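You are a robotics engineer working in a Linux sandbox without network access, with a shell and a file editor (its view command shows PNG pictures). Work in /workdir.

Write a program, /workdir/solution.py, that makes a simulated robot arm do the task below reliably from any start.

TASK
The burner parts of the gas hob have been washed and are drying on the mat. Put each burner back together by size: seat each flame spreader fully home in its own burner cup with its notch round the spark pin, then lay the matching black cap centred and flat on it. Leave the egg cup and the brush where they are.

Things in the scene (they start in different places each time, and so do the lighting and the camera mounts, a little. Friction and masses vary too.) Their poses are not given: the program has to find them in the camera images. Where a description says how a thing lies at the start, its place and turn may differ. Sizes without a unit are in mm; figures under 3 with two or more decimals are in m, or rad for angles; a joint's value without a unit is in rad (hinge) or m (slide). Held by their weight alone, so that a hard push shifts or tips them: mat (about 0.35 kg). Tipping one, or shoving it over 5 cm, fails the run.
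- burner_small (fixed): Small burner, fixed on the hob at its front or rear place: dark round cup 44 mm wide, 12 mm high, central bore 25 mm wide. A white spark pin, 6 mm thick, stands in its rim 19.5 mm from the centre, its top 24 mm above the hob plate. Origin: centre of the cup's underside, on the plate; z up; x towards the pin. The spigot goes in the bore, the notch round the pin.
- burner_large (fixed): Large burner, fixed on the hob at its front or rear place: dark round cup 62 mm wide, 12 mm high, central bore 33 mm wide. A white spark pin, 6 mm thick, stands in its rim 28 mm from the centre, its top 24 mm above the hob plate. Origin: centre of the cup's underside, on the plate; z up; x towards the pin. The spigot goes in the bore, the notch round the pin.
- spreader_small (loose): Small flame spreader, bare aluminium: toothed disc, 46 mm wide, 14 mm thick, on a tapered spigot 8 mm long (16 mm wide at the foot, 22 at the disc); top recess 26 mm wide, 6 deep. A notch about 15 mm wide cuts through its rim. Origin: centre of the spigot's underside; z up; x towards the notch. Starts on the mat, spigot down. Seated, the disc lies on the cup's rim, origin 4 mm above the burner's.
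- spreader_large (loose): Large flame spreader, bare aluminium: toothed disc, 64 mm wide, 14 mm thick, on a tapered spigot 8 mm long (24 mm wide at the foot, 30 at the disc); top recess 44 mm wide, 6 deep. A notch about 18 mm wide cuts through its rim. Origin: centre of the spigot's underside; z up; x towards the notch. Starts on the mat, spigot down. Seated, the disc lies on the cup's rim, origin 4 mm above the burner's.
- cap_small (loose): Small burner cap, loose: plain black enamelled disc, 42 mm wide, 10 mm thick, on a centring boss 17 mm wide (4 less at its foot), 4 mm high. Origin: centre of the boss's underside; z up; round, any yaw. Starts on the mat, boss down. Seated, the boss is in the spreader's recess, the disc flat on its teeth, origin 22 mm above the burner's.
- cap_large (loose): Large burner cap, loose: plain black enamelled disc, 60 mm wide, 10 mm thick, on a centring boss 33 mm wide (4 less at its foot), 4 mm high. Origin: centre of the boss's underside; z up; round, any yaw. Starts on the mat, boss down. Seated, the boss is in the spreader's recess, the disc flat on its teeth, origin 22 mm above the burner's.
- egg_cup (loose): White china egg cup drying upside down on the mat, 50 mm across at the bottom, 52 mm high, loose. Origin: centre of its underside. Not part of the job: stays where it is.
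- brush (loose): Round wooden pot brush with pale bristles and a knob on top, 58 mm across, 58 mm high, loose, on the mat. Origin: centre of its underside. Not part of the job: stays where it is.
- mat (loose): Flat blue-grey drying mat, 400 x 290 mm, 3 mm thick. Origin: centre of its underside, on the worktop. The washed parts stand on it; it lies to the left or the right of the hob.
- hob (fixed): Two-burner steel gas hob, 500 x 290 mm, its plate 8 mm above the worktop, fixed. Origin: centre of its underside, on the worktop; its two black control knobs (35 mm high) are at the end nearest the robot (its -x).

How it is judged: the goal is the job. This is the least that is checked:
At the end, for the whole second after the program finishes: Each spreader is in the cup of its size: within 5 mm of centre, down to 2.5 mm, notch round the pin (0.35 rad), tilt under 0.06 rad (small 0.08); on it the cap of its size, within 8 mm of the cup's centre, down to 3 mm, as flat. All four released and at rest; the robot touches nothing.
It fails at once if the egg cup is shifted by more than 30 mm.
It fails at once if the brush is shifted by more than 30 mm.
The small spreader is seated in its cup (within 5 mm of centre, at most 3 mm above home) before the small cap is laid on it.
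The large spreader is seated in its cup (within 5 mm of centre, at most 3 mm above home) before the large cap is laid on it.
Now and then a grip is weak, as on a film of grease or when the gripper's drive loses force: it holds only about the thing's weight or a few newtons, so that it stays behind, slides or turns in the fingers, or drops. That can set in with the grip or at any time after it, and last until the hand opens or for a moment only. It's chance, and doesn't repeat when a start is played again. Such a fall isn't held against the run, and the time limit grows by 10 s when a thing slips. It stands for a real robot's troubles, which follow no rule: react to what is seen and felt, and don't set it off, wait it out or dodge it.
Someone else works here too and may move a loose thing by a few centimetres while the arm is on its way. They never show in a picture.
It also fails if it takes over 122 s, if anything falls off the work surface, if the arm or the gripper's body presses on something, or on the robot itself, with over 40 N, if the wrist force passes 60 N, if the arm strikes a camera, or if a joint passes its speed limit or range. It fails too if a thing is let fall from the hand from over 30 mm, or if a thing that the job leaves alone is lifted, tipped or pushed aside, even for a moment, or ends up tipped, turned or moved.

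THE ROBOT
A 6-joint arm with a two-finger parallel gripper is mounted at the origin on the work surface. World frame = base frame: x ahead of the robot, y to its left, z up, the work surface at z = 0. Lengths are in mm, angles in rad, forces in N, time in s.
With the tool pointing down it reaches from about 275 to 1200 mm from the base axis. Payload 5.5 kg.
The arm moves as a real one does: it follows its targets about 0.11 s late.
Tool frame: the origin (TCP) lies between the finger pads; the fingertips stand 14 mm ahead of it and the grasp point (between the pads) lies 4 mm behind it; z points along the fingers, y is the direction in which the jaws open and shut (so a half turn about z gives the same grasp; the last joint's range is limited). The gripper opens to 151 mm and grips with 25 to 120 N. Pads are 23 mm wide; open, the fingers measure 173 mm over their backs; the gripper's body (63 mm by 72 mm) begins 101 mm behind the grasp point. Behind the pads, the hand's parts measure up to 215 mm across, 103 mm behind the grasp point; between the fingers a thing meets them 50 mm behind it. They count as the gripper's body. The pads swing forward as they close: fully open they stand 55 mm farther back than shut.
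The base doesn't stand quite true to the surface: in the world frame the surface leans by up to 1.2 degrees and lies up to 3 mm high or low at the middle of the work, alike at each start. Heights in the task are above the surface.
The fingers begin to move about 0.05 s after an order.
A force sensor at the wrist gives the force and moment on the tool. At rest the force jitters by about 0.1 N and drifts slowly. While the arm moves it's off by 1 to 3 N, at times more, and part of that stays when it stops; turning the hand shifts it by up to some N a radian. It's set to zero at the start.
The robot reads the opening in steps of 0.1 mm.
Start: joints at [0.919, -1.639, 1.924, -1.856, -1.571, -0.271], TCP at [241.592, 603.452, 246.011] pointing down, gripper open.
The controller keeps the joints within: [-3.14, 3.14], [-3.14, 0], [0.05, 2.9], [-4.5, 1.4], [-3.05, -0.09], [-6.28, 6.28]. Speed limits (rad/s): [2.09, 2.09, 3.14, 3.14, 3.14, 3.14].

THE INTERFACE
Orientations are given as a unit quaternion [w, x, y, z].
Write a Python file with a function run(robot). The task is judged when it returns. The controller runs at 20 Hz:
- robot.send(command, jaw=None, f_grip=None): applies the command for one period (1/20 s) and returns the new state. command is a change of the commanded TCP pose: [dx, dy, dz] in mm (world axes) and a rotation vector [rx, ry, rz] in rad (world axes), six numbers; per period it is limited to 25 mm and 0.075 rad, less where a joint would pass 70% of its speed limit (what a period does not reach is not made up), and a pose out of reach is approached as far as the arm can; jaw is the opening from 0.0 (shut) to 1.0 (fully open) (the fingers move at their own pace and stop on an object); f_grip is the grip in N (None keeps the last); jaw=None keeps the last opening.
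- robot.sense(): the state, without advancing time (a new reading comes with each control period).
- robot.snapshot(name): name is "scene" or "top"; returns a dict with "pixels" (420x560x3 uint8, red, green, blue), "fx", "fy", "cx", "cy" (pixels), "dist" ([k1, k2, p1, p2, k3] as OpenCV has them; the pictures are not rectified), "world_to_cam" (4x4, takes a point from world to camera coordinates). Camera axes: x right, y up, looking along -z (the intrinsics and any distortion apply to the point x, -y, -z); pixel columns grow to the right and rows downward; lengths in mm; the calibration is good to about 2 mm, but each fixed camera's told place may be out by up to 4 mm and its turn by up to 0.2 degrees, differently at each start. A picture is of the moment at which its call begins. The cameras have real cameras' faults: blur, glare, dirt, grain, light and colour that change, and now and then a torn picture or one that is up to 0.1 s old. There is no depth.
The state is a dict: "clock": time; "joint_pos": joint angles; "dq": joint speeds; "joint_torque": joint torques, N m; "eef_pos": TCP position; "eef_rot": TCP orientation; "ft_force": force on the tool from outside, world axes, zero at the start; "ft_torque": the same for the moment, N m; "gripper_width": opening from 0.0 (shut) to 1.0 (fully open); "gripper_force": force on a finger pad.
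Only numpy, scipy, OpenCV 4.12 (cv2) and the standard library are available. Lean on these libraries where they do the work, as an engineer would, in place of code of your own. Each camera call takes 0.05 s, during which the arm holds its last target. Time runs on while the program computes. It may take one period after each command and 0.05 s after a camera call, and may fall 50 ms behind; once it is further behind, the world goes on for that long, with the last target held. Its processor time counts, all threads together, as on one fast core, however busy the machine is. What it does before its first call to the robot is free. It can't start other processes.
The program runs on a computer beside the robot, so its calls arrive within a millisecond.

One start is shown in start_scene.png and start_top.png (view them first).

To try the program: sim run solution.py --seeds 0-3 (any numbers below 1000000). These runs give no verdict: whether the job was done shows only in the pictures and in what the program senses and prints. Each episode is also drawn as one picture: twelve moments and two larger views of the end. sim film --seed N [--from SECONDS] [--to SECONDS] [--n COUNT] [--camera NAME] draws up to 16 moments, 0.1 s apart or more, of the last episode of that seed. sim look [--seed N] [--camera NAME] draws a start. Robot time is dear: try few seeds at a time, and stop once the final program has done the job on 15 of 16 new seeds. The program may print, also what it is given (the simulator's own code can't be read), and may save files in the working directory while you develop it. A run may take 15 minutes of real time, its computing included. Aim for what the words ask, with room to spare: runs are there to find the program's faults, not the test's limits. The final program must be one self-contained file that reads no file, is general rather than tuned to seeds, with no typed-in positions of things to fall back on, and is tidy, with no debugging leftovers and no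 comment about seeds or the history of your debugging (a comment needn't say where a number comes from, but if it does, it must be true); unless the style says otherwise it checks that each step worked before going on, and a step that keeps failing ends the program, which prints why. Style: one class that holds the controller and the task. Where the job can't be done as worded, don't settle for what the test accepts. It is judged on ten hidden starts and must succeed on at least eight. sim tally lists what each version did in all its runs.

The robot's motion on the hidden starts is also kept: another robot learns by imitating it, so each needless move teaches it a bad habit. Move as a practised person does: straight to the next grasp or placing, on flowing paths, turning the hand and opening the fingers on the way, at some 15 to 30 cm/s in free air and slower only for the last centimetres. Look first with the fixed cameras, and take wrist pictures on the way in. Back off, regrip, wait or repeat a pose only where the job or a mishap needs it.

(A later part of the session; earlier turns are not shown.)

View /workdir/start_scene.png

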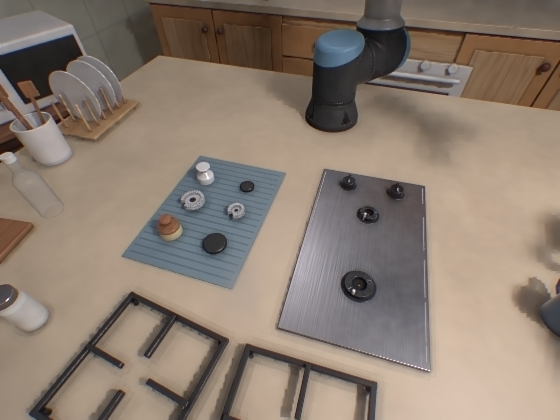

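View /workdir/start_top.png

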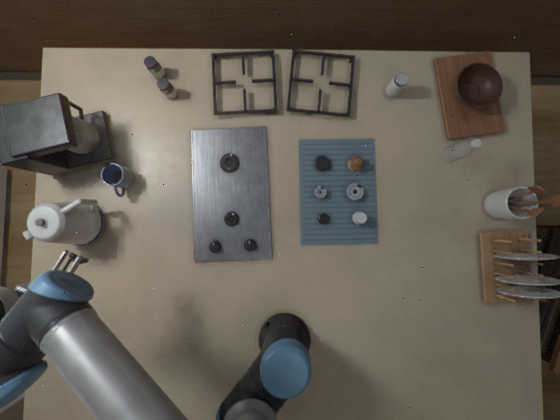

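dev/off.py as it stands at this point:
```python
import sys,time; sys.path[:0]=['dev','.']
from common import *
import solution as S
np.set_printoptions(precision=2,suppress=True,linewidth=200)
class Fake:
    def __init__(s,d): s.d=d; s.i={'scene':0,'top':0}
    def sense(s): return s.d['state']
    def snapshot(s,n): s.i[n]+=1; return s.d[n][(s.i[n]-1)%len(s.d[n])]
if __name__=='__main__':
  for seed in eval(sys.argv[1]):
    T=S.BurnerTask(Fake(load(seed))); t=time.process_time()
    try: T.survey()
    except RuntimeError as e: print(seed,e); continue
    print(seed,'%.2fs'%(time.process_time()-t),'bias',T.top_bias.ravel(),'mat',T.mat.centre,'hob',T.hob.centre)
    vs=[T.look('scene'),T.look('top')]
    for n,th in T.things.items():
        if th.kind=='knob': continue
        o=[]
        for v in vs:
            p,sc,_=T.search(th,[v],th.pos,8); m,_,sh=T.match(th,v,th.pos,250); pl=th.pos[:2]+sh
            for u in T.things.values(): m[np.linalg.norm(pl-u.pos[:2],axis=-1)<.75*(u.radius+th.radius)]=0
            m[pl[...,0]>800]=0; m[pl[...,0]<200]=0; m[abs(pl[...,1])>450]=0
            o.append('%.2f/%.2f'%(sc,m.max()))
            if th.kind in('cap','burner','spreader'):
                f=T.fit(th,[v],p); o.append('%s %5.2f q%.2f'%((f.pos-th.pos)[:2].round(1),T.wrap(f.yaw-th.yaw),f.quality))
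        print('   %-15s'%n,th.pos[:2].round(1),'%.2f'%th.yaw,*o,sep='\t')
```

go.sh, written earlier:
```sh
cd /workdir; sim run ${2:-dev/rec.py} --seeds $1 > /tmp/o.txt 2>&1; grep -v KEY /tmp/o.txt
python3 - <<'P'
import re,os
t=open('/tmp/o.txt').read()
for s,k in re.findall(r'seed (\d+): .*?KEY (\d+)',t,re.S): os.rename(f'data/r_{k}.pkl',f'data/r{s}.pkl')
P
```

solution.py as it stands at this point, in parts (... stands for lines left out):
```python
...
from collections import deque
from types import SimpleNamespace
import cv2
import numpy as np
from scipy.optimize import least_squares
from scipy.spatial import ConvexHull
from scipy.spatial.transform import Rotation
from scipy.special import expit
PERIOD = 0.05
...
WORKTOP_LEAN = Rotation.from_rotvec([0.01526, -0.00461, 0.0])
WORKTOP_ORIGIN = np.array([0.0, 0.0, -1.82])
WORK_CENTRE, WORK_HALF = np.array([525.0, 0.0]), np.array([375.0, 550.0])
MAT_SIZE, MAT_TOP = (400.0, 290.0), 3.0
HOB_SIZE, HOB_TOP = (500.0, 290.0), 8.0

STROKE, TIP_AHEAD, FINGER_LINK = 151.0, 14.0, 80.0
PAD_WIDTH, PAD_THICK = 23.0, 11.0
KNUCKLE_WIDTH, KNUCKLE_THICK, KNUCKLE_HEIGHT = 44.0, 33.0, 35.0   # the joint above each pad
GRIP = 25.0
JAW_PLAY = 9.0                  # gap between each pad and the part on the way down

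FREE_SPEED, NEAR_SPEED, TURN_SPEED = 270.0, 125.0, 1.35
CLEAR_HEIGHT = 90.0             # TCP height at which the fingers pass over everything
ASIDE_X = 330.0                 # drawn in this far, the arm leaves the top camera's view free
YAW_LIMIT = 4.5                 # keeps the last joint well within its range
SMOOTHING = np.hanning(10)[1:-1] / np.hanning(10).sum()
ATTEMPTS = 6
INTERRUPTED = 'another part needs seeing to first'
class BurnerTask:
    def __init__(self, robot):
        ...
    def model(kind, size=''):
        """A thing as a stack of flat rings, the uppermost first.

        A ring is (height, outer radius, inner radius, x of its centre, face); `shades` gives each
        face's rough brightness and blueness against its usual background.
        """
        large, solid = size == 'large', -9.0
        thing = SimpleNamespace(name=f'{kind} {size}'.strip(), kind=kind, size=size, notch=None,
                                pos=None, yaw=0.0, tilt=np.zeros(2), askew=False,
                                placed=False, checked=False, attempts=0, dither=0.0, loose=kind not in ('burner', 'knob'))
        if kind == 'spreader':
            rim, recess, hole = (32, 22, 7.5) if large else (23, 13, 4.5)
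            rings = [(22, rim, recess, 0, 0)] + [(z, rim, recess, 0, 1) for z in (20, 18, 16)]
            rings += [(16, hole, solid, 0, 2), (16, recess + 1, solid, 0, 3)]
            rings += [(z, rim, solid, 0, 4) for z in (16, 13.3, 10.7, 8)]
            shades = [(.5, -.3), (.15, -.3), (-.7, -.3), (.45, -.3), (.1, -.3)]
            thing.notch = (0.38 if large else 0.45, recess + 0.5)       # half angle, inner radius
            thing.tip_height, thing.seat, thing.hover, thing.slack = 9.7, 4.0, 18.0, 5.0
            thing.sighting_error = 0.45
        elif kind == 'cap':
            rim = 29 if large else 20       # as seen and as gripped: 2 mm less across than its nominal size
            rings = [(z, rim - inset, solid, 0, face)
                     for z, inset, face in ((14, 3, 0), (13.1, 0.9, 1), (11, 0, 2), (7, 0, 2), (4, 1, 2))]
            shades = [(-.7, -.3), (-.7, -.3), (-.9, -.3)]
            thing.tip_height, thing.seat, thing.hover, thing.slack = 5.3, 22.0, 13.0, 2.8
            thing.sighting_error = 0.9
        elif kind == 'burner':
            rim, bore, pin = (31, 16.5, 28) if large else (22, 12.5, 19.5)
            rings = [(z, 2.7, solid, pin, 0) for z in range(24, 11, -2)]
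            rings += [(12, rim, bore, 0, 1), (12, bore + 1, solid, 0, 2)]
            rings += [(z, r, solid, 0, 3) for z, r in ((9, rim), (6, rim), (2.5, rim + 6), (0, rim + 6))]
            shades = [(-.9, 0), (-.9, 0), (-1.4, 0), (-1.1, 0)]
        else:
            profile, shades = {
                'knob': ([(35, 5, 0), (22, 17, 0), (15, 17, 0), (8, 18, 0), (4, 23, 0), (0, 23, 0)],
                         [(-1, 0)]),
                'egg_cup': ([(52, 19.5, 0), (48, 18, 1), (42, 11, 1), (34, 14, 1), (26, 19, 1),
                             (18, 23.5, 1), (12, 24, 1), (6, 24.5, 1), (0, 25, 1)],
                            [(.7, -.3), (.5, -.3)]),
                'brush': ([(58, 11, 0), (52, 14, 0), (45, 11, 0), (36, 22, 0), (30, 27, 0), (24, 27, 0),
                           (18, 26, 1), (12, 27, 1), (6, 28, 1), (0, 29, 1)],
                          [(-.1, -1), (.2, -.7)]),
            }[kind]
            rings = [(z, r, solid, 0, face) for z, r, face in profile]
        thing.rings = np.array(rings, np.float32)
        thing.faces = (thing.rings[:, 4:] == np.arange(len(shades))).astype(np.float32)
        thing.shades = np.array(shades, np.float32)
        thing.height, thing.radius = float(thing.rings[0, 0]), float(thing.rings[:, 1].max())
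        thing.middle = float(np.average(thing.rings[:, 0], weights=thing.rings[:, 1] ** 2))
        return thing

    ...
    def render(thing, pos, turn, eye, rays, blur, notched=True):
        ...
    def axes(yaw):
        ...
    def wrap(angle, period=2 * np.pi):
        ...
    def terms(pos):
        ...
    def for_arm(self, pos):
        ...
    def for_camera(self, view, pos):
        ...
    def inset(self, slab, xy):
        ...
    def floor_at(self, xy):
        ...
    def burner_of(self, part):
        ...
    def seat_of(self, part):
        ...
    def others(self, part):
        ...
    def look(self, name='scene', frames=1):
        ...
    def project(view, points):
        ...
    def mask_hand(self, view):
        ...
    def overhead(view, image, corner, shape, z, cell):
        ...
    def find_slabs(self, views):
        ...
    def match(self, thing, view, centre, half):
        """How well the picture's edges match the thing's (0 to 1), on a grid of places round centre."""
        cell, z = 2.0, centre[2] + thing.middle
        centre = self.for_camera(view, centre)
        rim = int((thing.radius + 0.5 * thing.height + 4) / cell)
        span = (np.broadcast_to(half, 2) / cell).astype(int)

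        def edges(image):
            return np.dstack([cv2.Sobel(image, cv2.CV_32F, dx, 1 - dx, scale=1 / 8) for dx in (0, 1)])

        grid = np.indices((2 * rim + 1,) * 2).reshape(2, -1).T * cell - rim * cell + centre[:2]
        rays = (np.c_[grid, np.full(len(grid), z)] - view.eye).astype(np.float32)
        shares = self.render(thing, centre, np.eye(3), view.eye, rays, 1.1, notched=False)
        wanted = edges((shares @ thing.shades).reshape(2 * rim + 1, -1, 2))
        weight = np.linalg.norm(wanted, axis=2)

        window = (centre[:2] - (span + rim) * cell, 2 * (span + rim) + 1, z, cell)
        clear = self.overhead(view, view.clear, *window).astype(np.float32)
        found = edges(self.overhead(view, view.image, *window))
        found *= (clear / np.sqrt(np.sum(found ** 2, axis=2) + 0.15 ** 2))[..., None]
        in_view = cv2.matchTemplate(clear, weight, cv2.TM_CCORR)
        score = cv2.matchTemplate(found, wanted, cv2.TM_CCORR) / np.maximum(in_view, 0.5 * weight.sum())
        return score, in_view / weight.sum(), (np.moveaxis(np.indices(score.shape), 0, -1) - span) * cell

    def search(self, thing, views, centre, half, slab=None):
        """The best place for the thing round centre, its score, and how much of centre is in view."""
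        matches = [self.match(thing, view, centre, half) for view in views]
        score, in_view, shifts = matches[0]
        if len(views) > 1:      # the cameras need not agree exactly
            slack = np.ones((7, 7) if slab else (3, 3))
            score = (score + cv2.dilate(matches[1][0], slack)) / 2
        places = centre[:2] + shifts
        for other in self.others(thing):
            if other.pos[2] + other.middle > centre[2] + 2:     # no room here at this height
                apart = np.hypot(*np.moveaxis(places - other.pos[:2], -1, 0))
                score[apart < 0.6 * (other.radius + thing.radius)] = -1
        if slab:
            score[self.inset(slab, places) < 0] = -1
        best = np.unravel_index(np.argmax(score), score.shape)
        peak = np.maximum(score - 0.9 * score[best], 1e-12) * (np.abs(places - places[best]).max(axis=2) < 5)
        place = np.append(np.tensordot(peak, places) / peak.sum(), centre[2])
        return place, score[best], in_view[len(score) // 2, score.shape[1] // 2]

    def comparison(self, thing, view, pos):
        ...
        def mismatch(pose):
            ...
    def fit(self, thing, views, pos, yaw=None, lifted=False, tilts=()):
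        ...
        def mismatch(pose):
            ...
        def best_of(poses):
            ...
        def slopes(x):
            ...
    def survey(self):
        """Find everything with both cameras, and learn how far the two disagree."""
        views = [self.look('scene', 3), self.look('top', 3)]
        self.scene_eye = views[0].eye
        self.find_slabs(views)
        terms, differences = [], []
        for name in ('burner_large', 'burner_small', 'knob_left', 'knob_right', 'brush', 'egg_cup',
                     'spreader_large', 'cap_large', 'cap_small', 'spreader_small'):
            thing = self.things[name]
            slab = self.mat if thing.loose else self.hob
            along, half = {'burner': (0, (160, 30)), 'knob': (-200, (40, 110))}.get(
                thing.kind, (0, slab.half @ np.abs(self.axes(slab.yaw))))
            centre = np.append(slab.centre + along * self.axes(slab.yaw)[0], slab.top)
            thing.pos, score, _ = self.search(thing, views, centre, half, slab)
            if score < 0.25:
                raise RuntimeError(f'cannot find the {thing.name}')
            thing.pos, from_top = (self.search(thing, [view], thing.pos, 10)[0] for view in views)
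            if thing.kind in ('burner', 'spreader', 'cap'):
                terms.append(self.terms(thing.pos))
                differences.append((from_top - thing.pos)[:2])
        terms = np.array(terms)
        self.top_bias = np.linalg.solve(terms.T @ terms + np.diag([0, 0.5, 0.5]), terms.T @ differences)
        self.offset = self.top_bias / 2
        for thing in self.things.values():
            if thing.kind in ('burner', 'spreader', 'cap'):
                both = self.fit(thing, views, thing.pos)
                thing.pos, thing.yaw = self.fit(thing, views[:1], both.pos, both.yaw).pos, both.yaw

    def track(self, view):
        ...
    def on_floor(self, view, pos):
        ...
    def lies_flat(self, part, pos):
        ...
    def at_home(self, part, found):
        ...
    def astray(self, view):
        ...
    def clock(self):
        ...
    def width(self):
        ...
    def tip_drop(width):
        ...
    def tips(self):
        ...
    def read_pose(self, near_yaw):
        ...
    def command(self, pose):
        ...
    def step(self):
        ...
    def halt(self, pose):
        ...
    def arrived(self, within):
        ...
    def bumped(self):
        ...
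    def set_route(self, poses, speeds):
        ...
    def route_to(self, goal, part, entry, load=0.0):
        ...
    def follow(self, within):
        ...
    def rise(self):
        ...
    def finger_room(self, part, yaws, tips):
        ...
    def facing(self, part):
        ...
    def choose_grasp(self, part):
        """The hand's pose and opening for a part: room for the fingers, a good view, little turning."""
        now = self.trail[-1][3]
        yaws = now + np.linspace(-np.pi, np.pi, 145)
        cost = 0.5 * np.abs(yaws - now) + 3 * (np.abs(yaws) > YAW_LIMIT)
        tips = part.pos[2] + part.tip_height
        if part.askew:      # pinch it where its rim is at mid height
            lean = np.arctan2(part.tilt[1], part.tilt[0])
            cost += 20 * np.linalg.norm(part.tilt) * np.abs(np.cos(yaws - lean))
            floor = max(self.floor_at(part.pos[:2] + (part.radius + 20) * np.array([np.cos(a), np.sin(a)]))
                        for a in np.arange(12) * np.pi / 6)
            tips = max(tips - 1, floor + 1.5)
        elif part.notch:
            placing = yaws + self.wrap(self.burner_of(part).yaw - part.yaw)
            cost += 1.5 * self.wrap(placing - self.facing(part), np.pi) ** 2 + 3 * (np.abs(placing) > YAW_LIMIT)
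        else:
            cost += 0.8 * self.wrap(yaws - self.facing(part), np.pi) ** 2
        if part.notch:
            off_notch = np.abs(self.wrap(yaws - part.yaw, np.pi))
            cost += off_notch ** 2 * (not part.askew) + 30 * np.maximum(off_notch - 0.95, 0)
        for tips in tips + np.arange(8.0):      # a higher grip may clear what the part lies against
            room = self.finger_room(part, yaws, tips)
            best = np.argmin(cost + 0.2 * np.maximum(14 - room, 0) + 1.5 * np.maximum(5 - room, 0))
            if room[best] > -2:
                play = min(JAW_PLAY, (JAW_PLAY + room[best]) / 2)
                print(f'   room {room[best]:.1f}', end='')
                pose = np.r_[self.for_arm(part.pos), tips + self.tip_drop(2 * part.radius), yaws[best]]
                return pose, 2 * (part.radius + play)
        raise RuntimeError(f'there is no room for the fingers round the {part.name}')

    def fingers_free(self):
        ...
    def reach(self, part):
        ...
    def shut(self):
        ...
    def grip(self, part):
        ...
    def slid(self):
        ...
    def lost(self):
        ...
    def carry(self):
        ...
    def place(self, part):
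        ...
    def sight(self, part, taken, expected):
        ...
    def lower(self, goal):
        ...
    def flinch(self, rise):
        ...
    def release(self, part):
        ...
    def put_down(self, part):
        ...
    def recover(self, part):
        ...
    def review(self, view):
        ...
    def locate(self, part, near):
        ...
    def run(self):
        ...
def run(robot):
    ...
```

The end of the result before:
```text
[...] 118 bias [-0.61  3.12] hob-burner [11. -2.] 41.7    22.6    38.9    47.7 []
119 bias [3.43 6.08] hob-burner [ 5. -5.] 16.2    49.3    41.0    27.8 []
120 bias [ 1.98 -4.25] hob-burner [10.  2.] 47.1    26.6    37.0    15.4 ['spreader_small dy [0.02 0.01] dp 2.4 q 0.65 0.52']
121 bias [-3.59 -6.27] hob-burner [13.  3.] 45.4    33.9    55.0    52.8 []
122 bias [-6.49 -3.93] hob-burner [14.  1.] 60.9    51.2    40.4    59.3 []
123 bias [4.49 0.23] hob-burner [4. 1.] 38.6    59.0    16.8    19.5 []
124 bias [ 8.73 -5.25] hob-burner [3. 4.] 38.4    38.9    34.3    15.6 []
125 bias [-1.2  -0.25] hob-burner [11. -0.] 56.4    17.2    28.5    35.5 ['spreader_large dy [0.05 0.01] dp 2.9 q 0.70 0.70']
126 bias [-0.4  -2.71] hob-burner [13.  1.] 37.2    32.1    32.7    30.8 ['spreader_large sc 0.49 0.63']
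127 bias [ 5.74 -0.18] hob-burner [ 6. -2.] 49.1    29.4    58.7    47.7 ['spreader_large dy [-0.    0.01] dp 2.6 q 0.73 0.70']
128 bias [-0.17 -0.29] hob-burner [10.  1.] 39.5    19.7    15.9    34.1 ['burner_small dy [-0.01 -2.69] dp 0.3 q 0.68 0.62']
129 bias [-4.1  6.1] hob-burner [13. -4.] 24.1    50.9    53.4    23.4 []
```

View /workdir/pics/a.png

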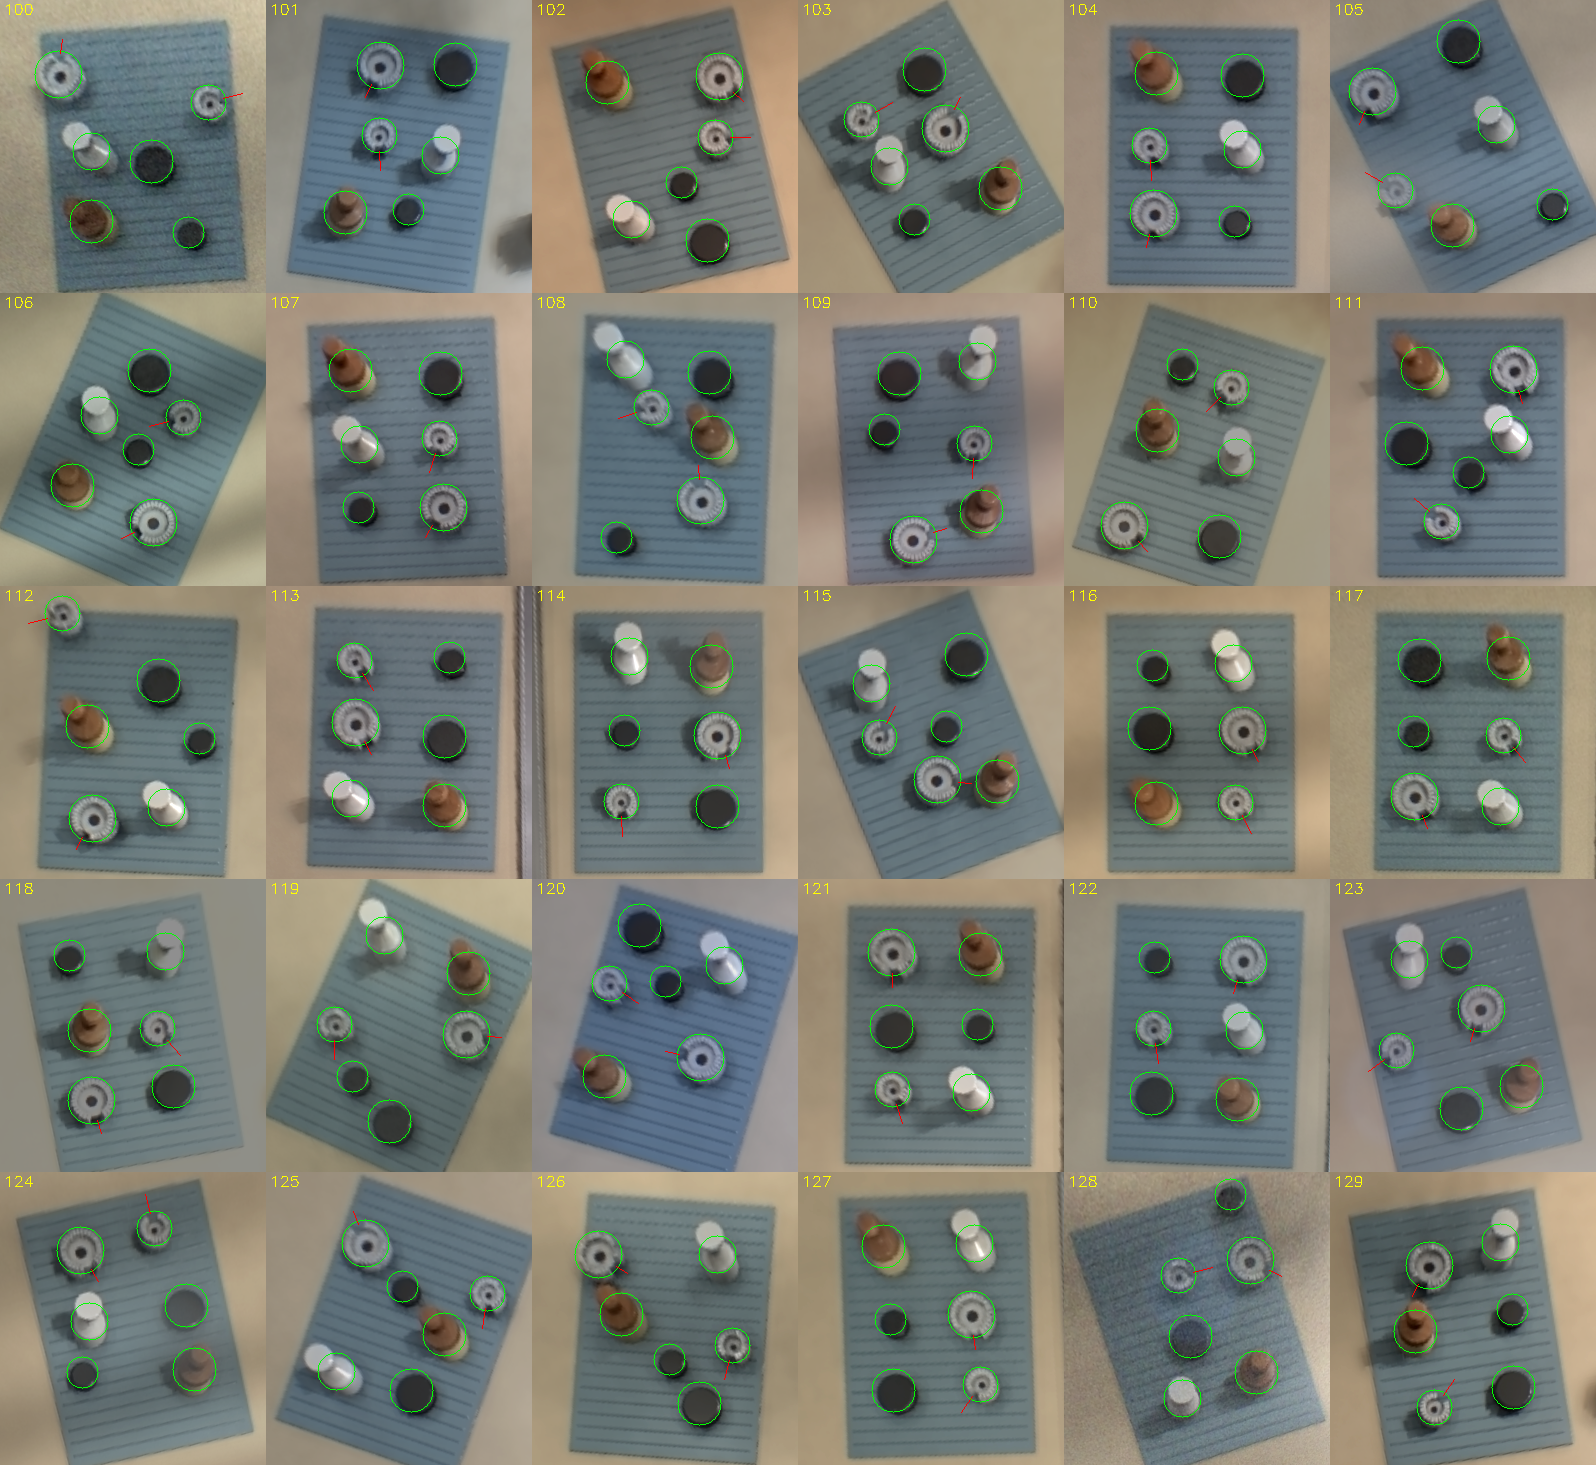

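```bash
cd /workdir; python3 - <<'E'
s=open('solution.py').read()
def rep(a,b):
    global s
    assert s.count(a)==1,(s.count(a),a)
    s=s.replace(a,b)
def between(a,b,new):
    global s
    i=s.index(a); j=s.index(b,i); s=s[:i]+new+s[j:]
rep("JAW_PLAY = 9.0 ","JAW_PLAY = 12.0")
rep("0.2 * np.maximum(14 - room, 0) + 1.5 * np.maximum(5 - room, 0))\n            if room[best] > -2:","0.2 * np.maximum(12 - room, 0) + 1.5 * np.maximum(2 - room, 0))\n            if room[best] > -5:")
rep("(7, 7) if slab","(9, 9) if slab")
rep("self.search(thing, [view], thing.pos, 10)[0] for view","self.search(thing, [view], thing.pos, 14)[0] for view")
rep("""        self.offset = self.top_bias / 2
""","""        self.offset = self.top_bias / 2
        for slab in (self.mat, self.hob):       # these were found in the mean of the two pictures
            slab.centre = slab.centre - self.terms(slab.centre) @ self.top_bias / 2
""")
between("        wanted = edges((shares","    def search(",'''        window = (centre[:2] - (span + rim) * cell, 2 * (span + rim) + 1, z, cell)
        clear = self.overhead(view, view.clear, *window).astype(np.float32)
        found = edges(self.overhead(view, view.image, *window))
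        found *= (clear / np.sqrt(np.sum(found ** 2, axis=2) + 0.15 ** 2))[..., None]
        scores = []
        for backdrop in thing.backdrops:
            wanted = edges((shares @ (thing.shades - np.float32(backdrop))).reshape(2 * rim + 1, -1, 2))
            weight = np.linalg.norm(wanted, axis=2)
            wanted, weight = wanted / weight.sum(), weight / weight.sum()
            in_view = cv2.matchTemplate(clear, weight, cv2.TM_CCORR)
            scores.append(cv2.matchTemplate(found, wanted, cv2.TM_CCORR) / np.maximum(in_view, 0.5))
        return np.max(scores, axis=0), in_view, (np.moveaxis(np.indices(in_view.shape), 0, -1) - span) * cell

''')
rep("size=size, notch=None,","size=size, notch=None, backdrops=[(0, 0)],")
rep("""            thing.sighting_error = 0.45
""","""            thing.sighting_error = 0.45
            thing.backdrops = [(0.7, -0.45), (0.3, -0.3), (0, 0)]       # worktop, hob, mat
""")
open('solution.py','w').write(s)
E
cat > dev/inject.py <<'E'
exec(open('/workdir/dev/rec.py').read())
import json
PLANS=json.load(open('/workdir/dev/plans.json'))
Base=S.BurnerTask
class Faulty(Base):
    def place(self,part):
        if not hasattr(self,'plan'):
            self.plan={k:list(v) for k,v in PLANS[int(abs(self.scene_eye[0])*1000)%len(PLANS)].items()}; print('PLAN',self.plan)
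        todo=self.plan.get(part.name,[])
        if not todo: return super().place(part)
        how=todo.pop(0); b=self.burner_of(part); A=self.axes(self.hob.yaw); side=np.sign(self.mat.centre[1]-self.hob.centre[1]); yaw=self.hand[3]
        other=self.things['burner_small' if part.size=='large' else 'burner_large']
        hobp=lambda x,y:self.hob.centre+np.array([x,y*side])@A
        if part.notch and how in('pin','rim','home'): yaw+=self.wrap(b.yaw-part.yaw+(1.0 if how=='pin' else 0))
        top=b.pos[2]+(26 if part.kind=='cap' else 24)
        xy,z={'worktop':(hobp(-20,-215) if abs(self.hob.centre[1])<200 else np.array([270.,self.hob.centre[1]*-.3]),15),'hob':(hobp(0,80),25),'edge':(hobp(60,145+6),20),
              'pin':(b.pos[:2],top-4),'rim':(b.pos[:2]+[-9,7],top+3),'home':(b.pos[:2]+[1,1],top+2),'beside':(b.pos[:2]+[5,b.radius+8],top+6),'other':(other.pos[:2]+[5,-5],top+15)}[how]
        goal=np.r_[self.for_arm(np.r_[xy,0]),z+part.tip_height+self.tip_drop(self.width),yaw]
        self.route_to(goal,part,6,part.tip_height); t=self.carry()
        if t: return t
        print('%.1f DROP'%self.clock,part.name,how,xy); self.opening=self.width+14
        for i in range(3): self.step()
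        self.set_route([goal+[0,0,30,0]],150.); self.follow(8); self.opening=0.
        return 'injected'
S.BurnerTask=Faulty
E
cat > dev/plans.json <<'E'
[{"spreader large":["worktop"],"spreader small":["hob","worktop"],"cap large":["rim"],"cap small":["edge"]},
 {"spreader large":["hob","pin"],"spreader small":["rim"],"cap large":["beside"],"cap small":["home"]}]
E
OMP_NUM_THREADS=1 python3 dev/off.py "[3,5,7,112,100,126,2,4]" | grep -E "spreader" | cut -c1-120;  bash dev/go.sh 100-103 dev/inject.py | grep -v drawn
```

```text
   spreader_large 	[646.5 177.2]	-1.86	0.69/0.28	[-0. -0.] -0.01 q0.51	0.74/0.27	[ 0.7 -0.5]  0.01 q0.65
   spreader_small 	[380.5 199.6]	-1.23	0.54/0.28	[0. 0.]  0.01 q0.63	0.64/0.32	[ 1.5 -0.2] -0.03 q0.56
   spreader_large 	[487.8 121. ]	2.97	0.73/0.34	[ 0.  -0.1]  0.16 q0.63	0.73/0.34	[ 2.  -0.1] -0.02 q0.67
   spreader_small 	[488.8 292.6]	-3.15	0.51/0.32	[ 0. -0.]  0.00 q0.61	0.52/0.32	[2.5 0.3] -0.01 q0.60
   spreader_large 	[617.1 188.4]	-1.66	0.73/0.28	[-0. -0.] -0.00 q0.61	0.71/0.26	[0.5 0.6]  0.00 q0.65
   spreader_small 	[366.5 254.6]	2.62	0.55/0.27	[0.6 0.2]  0.53 q0.58	0.66/0.38	[1.9 0.6]  0.01 q0.59
   spreader_large 	[ 678.6 -228.1]	-0.53	0.74/0.23	[0. 0.]  0.03 q0.64	0.69/0.20	[2.1 3.6]  0.04 q0.60
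   spreader_small 	[ 384.8 -265. ]	-1.54	0.40/0.32	[-0.5  0.2] -1.63 q0.37	0.58/0.28	[-4.7 -2.3]  0.17 q0.37
   spreader_large 	[ 423.6 -380.5]	-3.24	0.56/0.22	[ 0.1 -0.1] -0.03 q0.71	0.66/0.18	[0.9 1.6]  0.04 q0.54
   spreader_small 	[ 465.3 -155.1]	1.85	0.67/0.32	[ 0.1 -0. ] -0.01 q0.66	0.62/0.32	[0.  1.2] -0.05 q0.42
   spreader_large 	[ 411.7 -242. ]	1.00	0.65/0.22	[ 0.  -0.1]  0.03 q0.66	0.66/0.23	[0.8 0.8]  0.02 q0.57
   spreader_small 	[548.4 -41. ]	-0.22	0.73/0.35	[-0. -0.] -0.00 q0.64	0.68/0.37	[-0.3  0.9] -0.00 q0.64
   spreader_large 	[ 641.8 -305.9]	-2.70	0.66/0.27	[-0.  0.]  0.03 q0.66	0.74/0.24	[1.4 1.1]  0.01 q0.55
   spreader_small 	[ 483.6 -299.9]	2.77	0.66/0.41	[-0.3 -0.2]  0.02 q0.73	0.66/0.32	[1.5 1.8] -0.01 q0.50
   spreader_large 	[ 596.  -193.2]	0.24	0.72/0.25	[ 0.1 -0. ]  0.01 q0.57	0.71/0.24	[0.6 2.2] -0.06 q0.59
   spreader_small 	[ 364.4 -243.2]	0.55	0.73/0.37	[-0.2 -0.1]  0.06 q0.68	0.66/0.37	[2.1 2.2] -0.02 q0.63
seed 100: stopped at 90.35 s: the program stopped with an error, or used up its computing time (90.35 s, 3.1 s of it while the program computed)
  peaks (forces smoothed over 0.04 s; joint_speed as a share of its limit): {'wrist_N': 30.55, 'joint_speed': 0.7}
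  printed:
    Traceback (most recent call last):
      File "<string>", line 16, in run
    OSError: [Errno 27] File too large
       room 27.8PLAN {'spreader large': ['worktop'], 'spreader small': ['hob', 'worktop'], 'cap large': ['rim'], 'cap small': ['edge']}
    7.5 DROP spreader large worktop [270.   -87.94]
    8.1 s: spreader large: injected
    9.2 recover near [270.15 -90.39   0.  ] found [266.89 -88.32   0.  ] 0.48 q 0.63
       room 175.013.8 sight spreader large d [-1.87 -1.79] err [-1.41 -1.63] chi 0.4 yaw 0.10 tilt 0.01 q 0.45 0.45 view 0.79
       seat 9.41
       room 62.814.8 s: spreader small: the hand bumped into something
    15.3 recover near [594.36 268.87   0.  ] found [620.91 255.7    8.  ] 0.33 q 0.23
    17.0 locate [ 464.01 -156.07    2.  ] 0.68 namespace(pos=array([ 465.49, -154.44,    3.67]), yaw=np.float64(1.8315298226831755), tilt=array([ 0., -0.]), quality=np.float64(0.5748582887826059))
       home? spreader small [  78.04 -455.14   -8.33] 1.75 tilt [ 0. -0.] q 0.57
       room 63.9   score 0.38   home? spreader large [ 3.88 -1.42  0.  ] 0.04 tilt [0. 0.] q 0.22
    21.3 s: the spreader large does not look seated
    24.2 locate [592.75 286.12  14.  ] 0.60 namespace(pos=array([594.57, 285.28,  17.61]), yaw=np.float64(-0.2686375424262765), tilt=array([ 0.02, -0.1 ]), quality=np.float64(0.5054641751872185))
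       home? spreader large [-3.43 -3.48  5.61] 0.75 tilt [ 0.02 -0.1 ] q 0.51
       room 0.827.1 s: spreader large: it lay askew
    30.0 recover near [546.4  187.46   0.  ] found [552.58 191.25   8.  ] 0.72 q 0.62
       room 20.433.5 sight spreader large d [-1.24 -1.85] err [0.65 1.46] chi 0.3 yaw 0.02 tilt -0.03 q 0.49 0.50 view 0.72
       seat 0.24
       room 56.4   score 0.50   home? spreader large [-0.73 -0.34  0.  ] 0.06 tilt [0. 0.] q 0.47
    39.7 DROP spreader small hob [476.86 213.28]
    40.3 s: spreader small: injected
    41.2 recover near [475.87 210.86   0.  ] found [477.06 216.31   8.  ] 0.54 q 0.58
       room 62.744.4 DROP spreader small worktop [270.   -87.94]
    45.0 s: spreader small: injected
    46.1 recover near [269.66 -89.6    0.  ] found [277.99 -76.92   0.  ] 0.35 q 0.29
    47.3 locate [270.67 -88.51   2.  ] 0.42 namespace(pos=array([269.78, -89.34,   1.35]), yaw=np.float64(1.8350378591680587), tilt=array([-0.  ,  0.01]), quality=np.float64(0.45963590141263266))
       home? spreader small [-117.67 -390.04  -10.65] 1.75 tilt [-0.    0.01] q 0.46
       room 249.151.9 sight spreader small d [ 0.29 -0.37] err [-0.14 -0.25] chi 0.0 yaw 0.04 tilt -0.06 q 0.64 0.65 view 0.80
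       seat -0.18
       room 12.9   score 0.59   home? spreader small [ 0.2  -0.22  0.  ] 0.01 tilt [0. 0.] q 0.52
    59.9 DROP cap large rim [589.   295.76]
    60.5 s: cap large: injected
    61.4 recover near [587.36 292.74   0.  ] found [709.23 215.52   8.  ] 0.33 q 0.16
    63.1 locate [589.88 292.03  32.  ] 0.70 namespace(pos=array([589.71, 293.91,  30.97]), yaw=np.float64(0.0), tilt=array([0.17, 0.31]), quality=np.float64(0.529086788839868))
       home? cap large [-8.29  5.15  0.97] 0.00 tilt [0.17 0.31] q 0.53
       room 263.765.8 s: cap large: it lay askew
    68.8 recover near [490.64 289.75   0.  ] found [491.76 291.3    8.  ] 0.82 q 0.74
       room 50.371.5 sight cap large d [-1.64 -1.01] err [0.62 1.03] chi 0.7 yaw 0.00 tilt 0.03 q 0.71 0.71 view 0.77
       seat 0.29
       room 65.1   score 0.65   home? cap large [-1.05 -1.04  0.  ] 0.00 tilt [0. 0.] q 0.66
    77.5 DROP cap small edge [532.59 138.88]
    78.2 s: cap small: injected
    79.2 recover near [531.54 136.3    0.  ] found [530.14 133.76   0.  ] 0.64 q 0.60
    80.7 locate [532.91 131.33   2.  ] 0.65 namespace(pos=array([531.53, 133.74,   1.93]), yaw=np.float64(0.0), tilt=array([0.22, 0.07]), quality=np.float64(0.6051535107896997))
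       home? cap small [ 144.08 -166.96  -28.07] 0.00 tilt [0.22 0.07] q 0.61
       room 90.383.1 s: cap small: it lay askew
    85.3 recover near [528.44 177.61   0.  ] found [530.25 182.6    8.  ] 0.78 q 0.59
       room 50.988.5 sight cap small d [-1.34 -0.04] err [0.82 0.13] chi 0.2 yaw 0.00 tilt 0.00 q 0.66 0.67 view 0.61
       seat 0.26
       score 0.79   home? cap small [-1.39 -0.37  0.  ] 0.00 tilt [0. 0.] q 0.67
    Both burners are back together.
seed 101: ran (62.88 s, 0.62 s of it while the program computed)
  peaks (forces smoothed over 0.04 s; joint_speed as a share of its limit): {'wrist_N': 17.82, 'joint_speed': 0.61}
  printed:
       room 29.2PLAN {'spreader large': ['worktop'], 'spreader small': ['hob', 'worktop'], 'cap large': ['rim'], 'cap small': ['edge']}
    6.4 DROP spreader large worktop [ 486.41 -354.98]
    7.0 s: spreader large: injected
    8.1 recover near [ 486.32 -354.73    0.  ] found [ 487.38 -353.48    0.  ] 0.51 q 0.65
       room 134.411.0 sight spreader large d [-0.04 -0.54] err [ 0.04 -0.65] chi 0.1 yaw -0.02 tilt 0.02 q 0.63 0.64 view 0.85
       seat 0.23
       room 17.9   score 0.69   home? spreader large [-0.42 -0.15  0.  ] 0.05 tilt [0. 0.] q 0.59
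    16.6 DROP spreader small hob [506.41 -59.98]
    17.2 s: spreader small: injected
    18.1 recover near [505.77 -59.63   0.  ] found [506.8  -57.53   8.  ] 0.63 q 0.52
       room 74.221.1 DROP spreader small worktop [ 486.41 -354.98]
    21.7 s: spreader small: injected
    22.7 recover near [ 486.16 -354.17    0.  ] found [ 487.82 -353.68    0.  ] 0.49 q 0.54
       room 142.525.7 sight spreader small d [-0.36  0.82] err [0.04 0.76] chi 0.4 yaw -0.00 tilt 0.15 q 0.35 0.46 view 0.69
       seat 0.27
       room 82.8   score 0.65   home? spreader small [-0.98 -0.28  0.  ] 0.06 tilt [0. 0.] q 0.46
    32.6 DROP cap large rim [ 402.75 -132.95]
    33.2 s: cap large: injected
    34.1 recover near [ 402.2  -132.62    0.  ] found [ 297.85 -231.39    8.  ] 0.32 q 0.60
    35.3 locate [ 400.53 -136.91   26.  ] 0.71 namespace(pos=array([ 408.07, -132.08,   35.02]), yaw=np.float64(0.0), tilt=array([0.05, 0.07]), quality=np.float64(0.4955067742661209))
       home? cap large [-3.68  7.87  5.02] 0.00 tilt [0.05 0.07] q 0.50
       room 61.337.5 s: cap large: it lay askew
    40.1 recover near [443.86 -38.85   0.  ] found [445.27 -37.21   8.  ] 0.85 q 0.82
       room 25.843.1 sight cap large d [0.47 0.97] err [1.09 0.72] chi 0.7 yaw 0.00 tilt -0.03 q 0.69 0.67 view 0.67
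       seat 0.14
       room 12.7   score 0.82   home? cap large [0.38 0.25 0.  ] 0.00 tilt [0. 0.] q 0.73
    49.3 DROP cap small edge [566.41  11.02]
    49.9 s: cap small: injected
    50.9 recover near [565.2   10.58   0.  ] found [567.17  22.74   0.  ] 0.73 q 0.64
    52.5 locate [568.85  21.89   2.  ] 0.70 namespace(pos=array([566.44,  22.58,  -0.69]), yaw=np.float64(0.0), tilt=array([-0.14,  0.09]), quality=np.float64(0.7555576136661741))
       home? cap small [-55.68 159.23 -30.69] 0.00 tilt [-0.14  0.09] q 0.76
       room 100.455.1 s: cap small: it lay askew
    57.3 recover near [559.7  -30.67   0.  ] found [562.04 -30.89   8.  ] 0.82 q 0.77
       room 55.559.7 sight cap small d [0.49 0.95] err [ 1.11 -0.09] chi 0.4 yaw 0.00 tilt 0.02 q 0.76 0.75 view 0.62
       seat 0.18
       score 0.73   home? cap small [ 0.51 -0.29  0.  ] 0.00 tilt [0. 0.] q 0.74
    Both burners are back together.
seed 102: ran (69.38 s, 0.97 s of it while the program computed)
  peaks (forces smoothed over 0.04 s; joint_speed as a share of its limit): {'wrist_N': 17.58, 'joint_speed': 0.6}
  printed:
       room 43.0PLAN {'spreader large': ['worktop'], 'spreader small': ['hob', 'worktop'], 'cap large': ['rim'], 'cap small': ['edge']}
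    6.2 DROP spreader large worktop [270.   -78.58]
    6.8 s: spreader large: injected
    7.9 recover near [273.14 -77.08   0.  ] found [271.41 -79.16   0.  ] 0.67 q 0.69
       room 139.111.7 sight spreader large d [-1.11  2.21] err [-1.15  2.23] chi 0.6 yaw 0.21 tilt -0.02 q 0.40 0.43 view 0.85
       seat 10.70
    12.1 s: spreader large: it did not go home
    15.0 recover near [475.77 279.84   0.  ] found [471.15 280.63   8.  ] 0.70 q 0.68
       room 27.318.2 sight spreader large d [2.13 1.31] err [2.65 0.97] chi 1.0 yaw 0.08 tilt 0.02 q 0.58 0.58 view 0.79
       seat 0.10
       room 17.9   score 0.72   home? spreader large [-0.11  0.56  0.  ] 0.09 tilt [0. 0.] q 0.68
    23.6 DROP spreader small hob [458.75 181.96]
    24.2 s: spreader small: injected
    25.1 recover near [460.26 182.05   0.  ] found [457.66 183.26   8.  ] 0.62 q 0.73
       room 44.228.2 DROP spreader small worktop [270.   -78.58]
    28.8 s: spreader small: injected
    29.8 recover near [271.21 -78.32   0.  ] found [270.94 -78.3    0.  ] 0.62 q 0.70
       room 147.933.5 sight spreader small d [-1.03 -0.25] err [-1.   -0.32] chi 0.3 yaw 0.05 tilt 0.04 q 0.54 0.54 view 0.80
       seat -0.26
       room 24.1   score 0.64   home? spreader small [-0.31  0.28  0.  ] 0.02 tilt [0. 0.] q 0.51
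    39.8 DROP cap large rim [354.08 269.71]
    40.4 s: cap large: injected
    41.3 recover near [356.33 270.35   0.  ] found [324.86 272.02   8.  ] 0.51 q 0.67
    42.5 locate [357.31 267.13  32.  ] 0.74 namespace(pos=array([356.15, 267.65,  32.23]), yaw=np.float64(0.0), tilt=array([0.15, 0.16]), quality=np.float64(0.7411007017856479))
       home? cap large [-6.93  4.94  2.23] 0.00 tilt [0.15 0.16] q 0.74
       room 56.744.6 s: cap large: it lay askew
    47.4 recover near [393.69 365.53   0.  ] found [390.27 366.74   8.  ] 0.85 q 0.73
       room 22.349.9 sight cap large d [0.57 0.32] err [0.67 0.59] chi 0.3 yaw 0.00 tilt -0.02 q 0.45 0.42 view 0.67
       seat 0.32
       room 41.5   score 0.80   home? cap large [0.3  0.02 0.  ] 0.00 tilt [0. 0.] q 0.58
    55.3 DROP cap small edge [516.95 109.48]
    55.9 s: cap small: injected
    56.9 recover near [518.6  109.22   0.  ] found [515.98  99.63   0.  ] 0.79 q 0.75
    58.4 locate [517.53  99.02   2.  ] 0.76 namespace(pos=array([516.83,  99.49,   1.59]), yaw=np.float64(0.0), tilt=array([0.16, 0.01]), quality=np.float64(0.7520800474239474))
       home? cap small [ -56.96 -158.53  -28.41] 0.00 tilt [0.16 0.01] q 0.75
       room 117.560.9 s: cap small: it lay askew
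    63.1 recover near [524.98 150.24   0.  ] found [524.98 152.28   8.  ] 0.81 q 0.57
       room 49.666.2 sight cap small d [-0.89  0.93] err [-0.85  0.49] chi 0.3 yaw 0.00 tilt 0.02 q 0.47 0.50 view 0.61
       seat 0.21
       score 0.75   home? cap small [-0.85  0.43  0.  ] 0.00 tilt [0. 0.] q 0.54
    Both burners are back together.
seed 103: ran (63.28 s, 1.27 s of it while the program computed)
  peaks (forces smoothed over 0.04 s; joint_speed as a share of its limit): {'wrist_N': 13.26, 'joint_speed': 0.43}
  printed:
       room 14.1PLAN {'spreader large': ['hob', 'pin'], 'spreader small': ['rim'], 'cap large': ['beside'], 'cap small': ['home']}
    6.2 DROP spreader large hob [ 566.94 -117.59]
    6.8 s: spreader large: injected
    7.8 recover near [ 566.99 -113.72    0.  ] found [ 563.82 -120.67    8.  ] 0.63 q 0.66
       room 68.011.3 DROP spreader large pin [ 681.96 -194.08]
    11.9 s: spreader large: injected
    13.1 recover near [ 682.39 -189.97    0.  ] found [ 797.1  -302.03    8.  ] 0.29 q 0.23
    15.0 locate [ 678.11 -191.48   14.  ] 0.66 namespace(pos=array([ 678.27, -190.3 ,   18.01]), yaw=np.float64(0.8045018905895627), tilt=array([ 0.01, -0.04]), quality=np.float64(0.5021299982609881))
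       home? spreader large [-3.69  3.77  6.01] 1.01 tilt [ 0.01 -0.04] q 0.50
       room -1.618.2 s: spreader large: it lay askew
    21.0 recover near [ 607.72 -110.39    0.  ] found [ 612.42 -114.64    8.  ] 0.61 q 0.57
       room 36.623.8 sight spreader large d [-0.16  1.64] err [-0.6  -1.35] chi 1.0 yaw 0.06 tilt -0.04 q 0.54 0.56 view 0.78
       seat 0.24
       room 12.6   score 0.67   home? spreader large [-0.34  0.2   0.  ] 0.05 tilt [0. 0.] q 0.58
    30.6 DROP spreader small rim [ 464.02 -196.61]
    31.2 s: spreader small: injected
    31.8 recover near [ 462.94 -194.65    0.  ] found [ 364.51 -323.24    8.  ] 0.36 q 0.45
    33.2 locate [ 474.76 -200.92   14.  ] 0.63 namespace(pos=array([ 475.26, -200.77,   14.96]), yaw=np.float64(-0.028061923456960215), tilt=array([ 0.01, -0.08]), quality=np.float64(0.4566188894699815))
       home? spreader small [2.24 2.84 2.96] 0.04 tilt [ 0.01 -0.08] q 0.46
       room 0.835.6 s: spreader small: it lay askew
    39.1 recover near [ 470.41 -110.83    0.  ] found [ 470.68 -114.56    8.  ] 0.58 q 0.66
       room 22.241.7 sight spreader small d [ 0.03 -0.09] err [-0.21  0.28] chi 0.1 yaw -0.03 tilt -0.05 q 0.51 0.52 view 0.79
       seat 0.07
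       room 71.8   score 0.60   home? spreader small [ 0.64 -0.32  0.  ] 0.04 tilt [0. 0.] q 0.60
    48.1 DROP cap large beside [ 686.96 -149.08]
    48.7 s: cap large: injected
    49.6 recover near [ 686.15 -146.71    0.  ] found [ 691.91 -123.32    8.  ] 0.64 q 0.79
       room 12.052.1 sight cap large d [0.67 1.66] err [-1.79 -0.52] chi 1.8 yaw 0.00 tilt -0.04 q 0.66 0.63 view 0.80
       seat 0.11
       room 43.4   score 0.71   home? cap large [ 0.02 -0.19  0.  ] 0.00 tilt [0. 0.] q 0.68
    58.5 DROP cap small home [ 474.02 -202.61]
    59.0 s: cap small: injected
    59.9 recover near [ 473.13 -200.38    0.  ] found [ 359.51 -292.96    8.  ] 0.48 q 0.39
    61.2 locate [ 472.84 -205.22   26.  ] 0.60 namespace(pos=array([ 474.61, -202.15,   28.88]), yaw=np.float64(0.0), tilt=array([-0.02, -0.08]), quality=np.float64(0.4435947353811416))
       home? cap small [ 1.59  1.46 -1.12] 0.00 tilt [-0.02 -0.08] q 0.44
    Both burners are back together.
4 run
```

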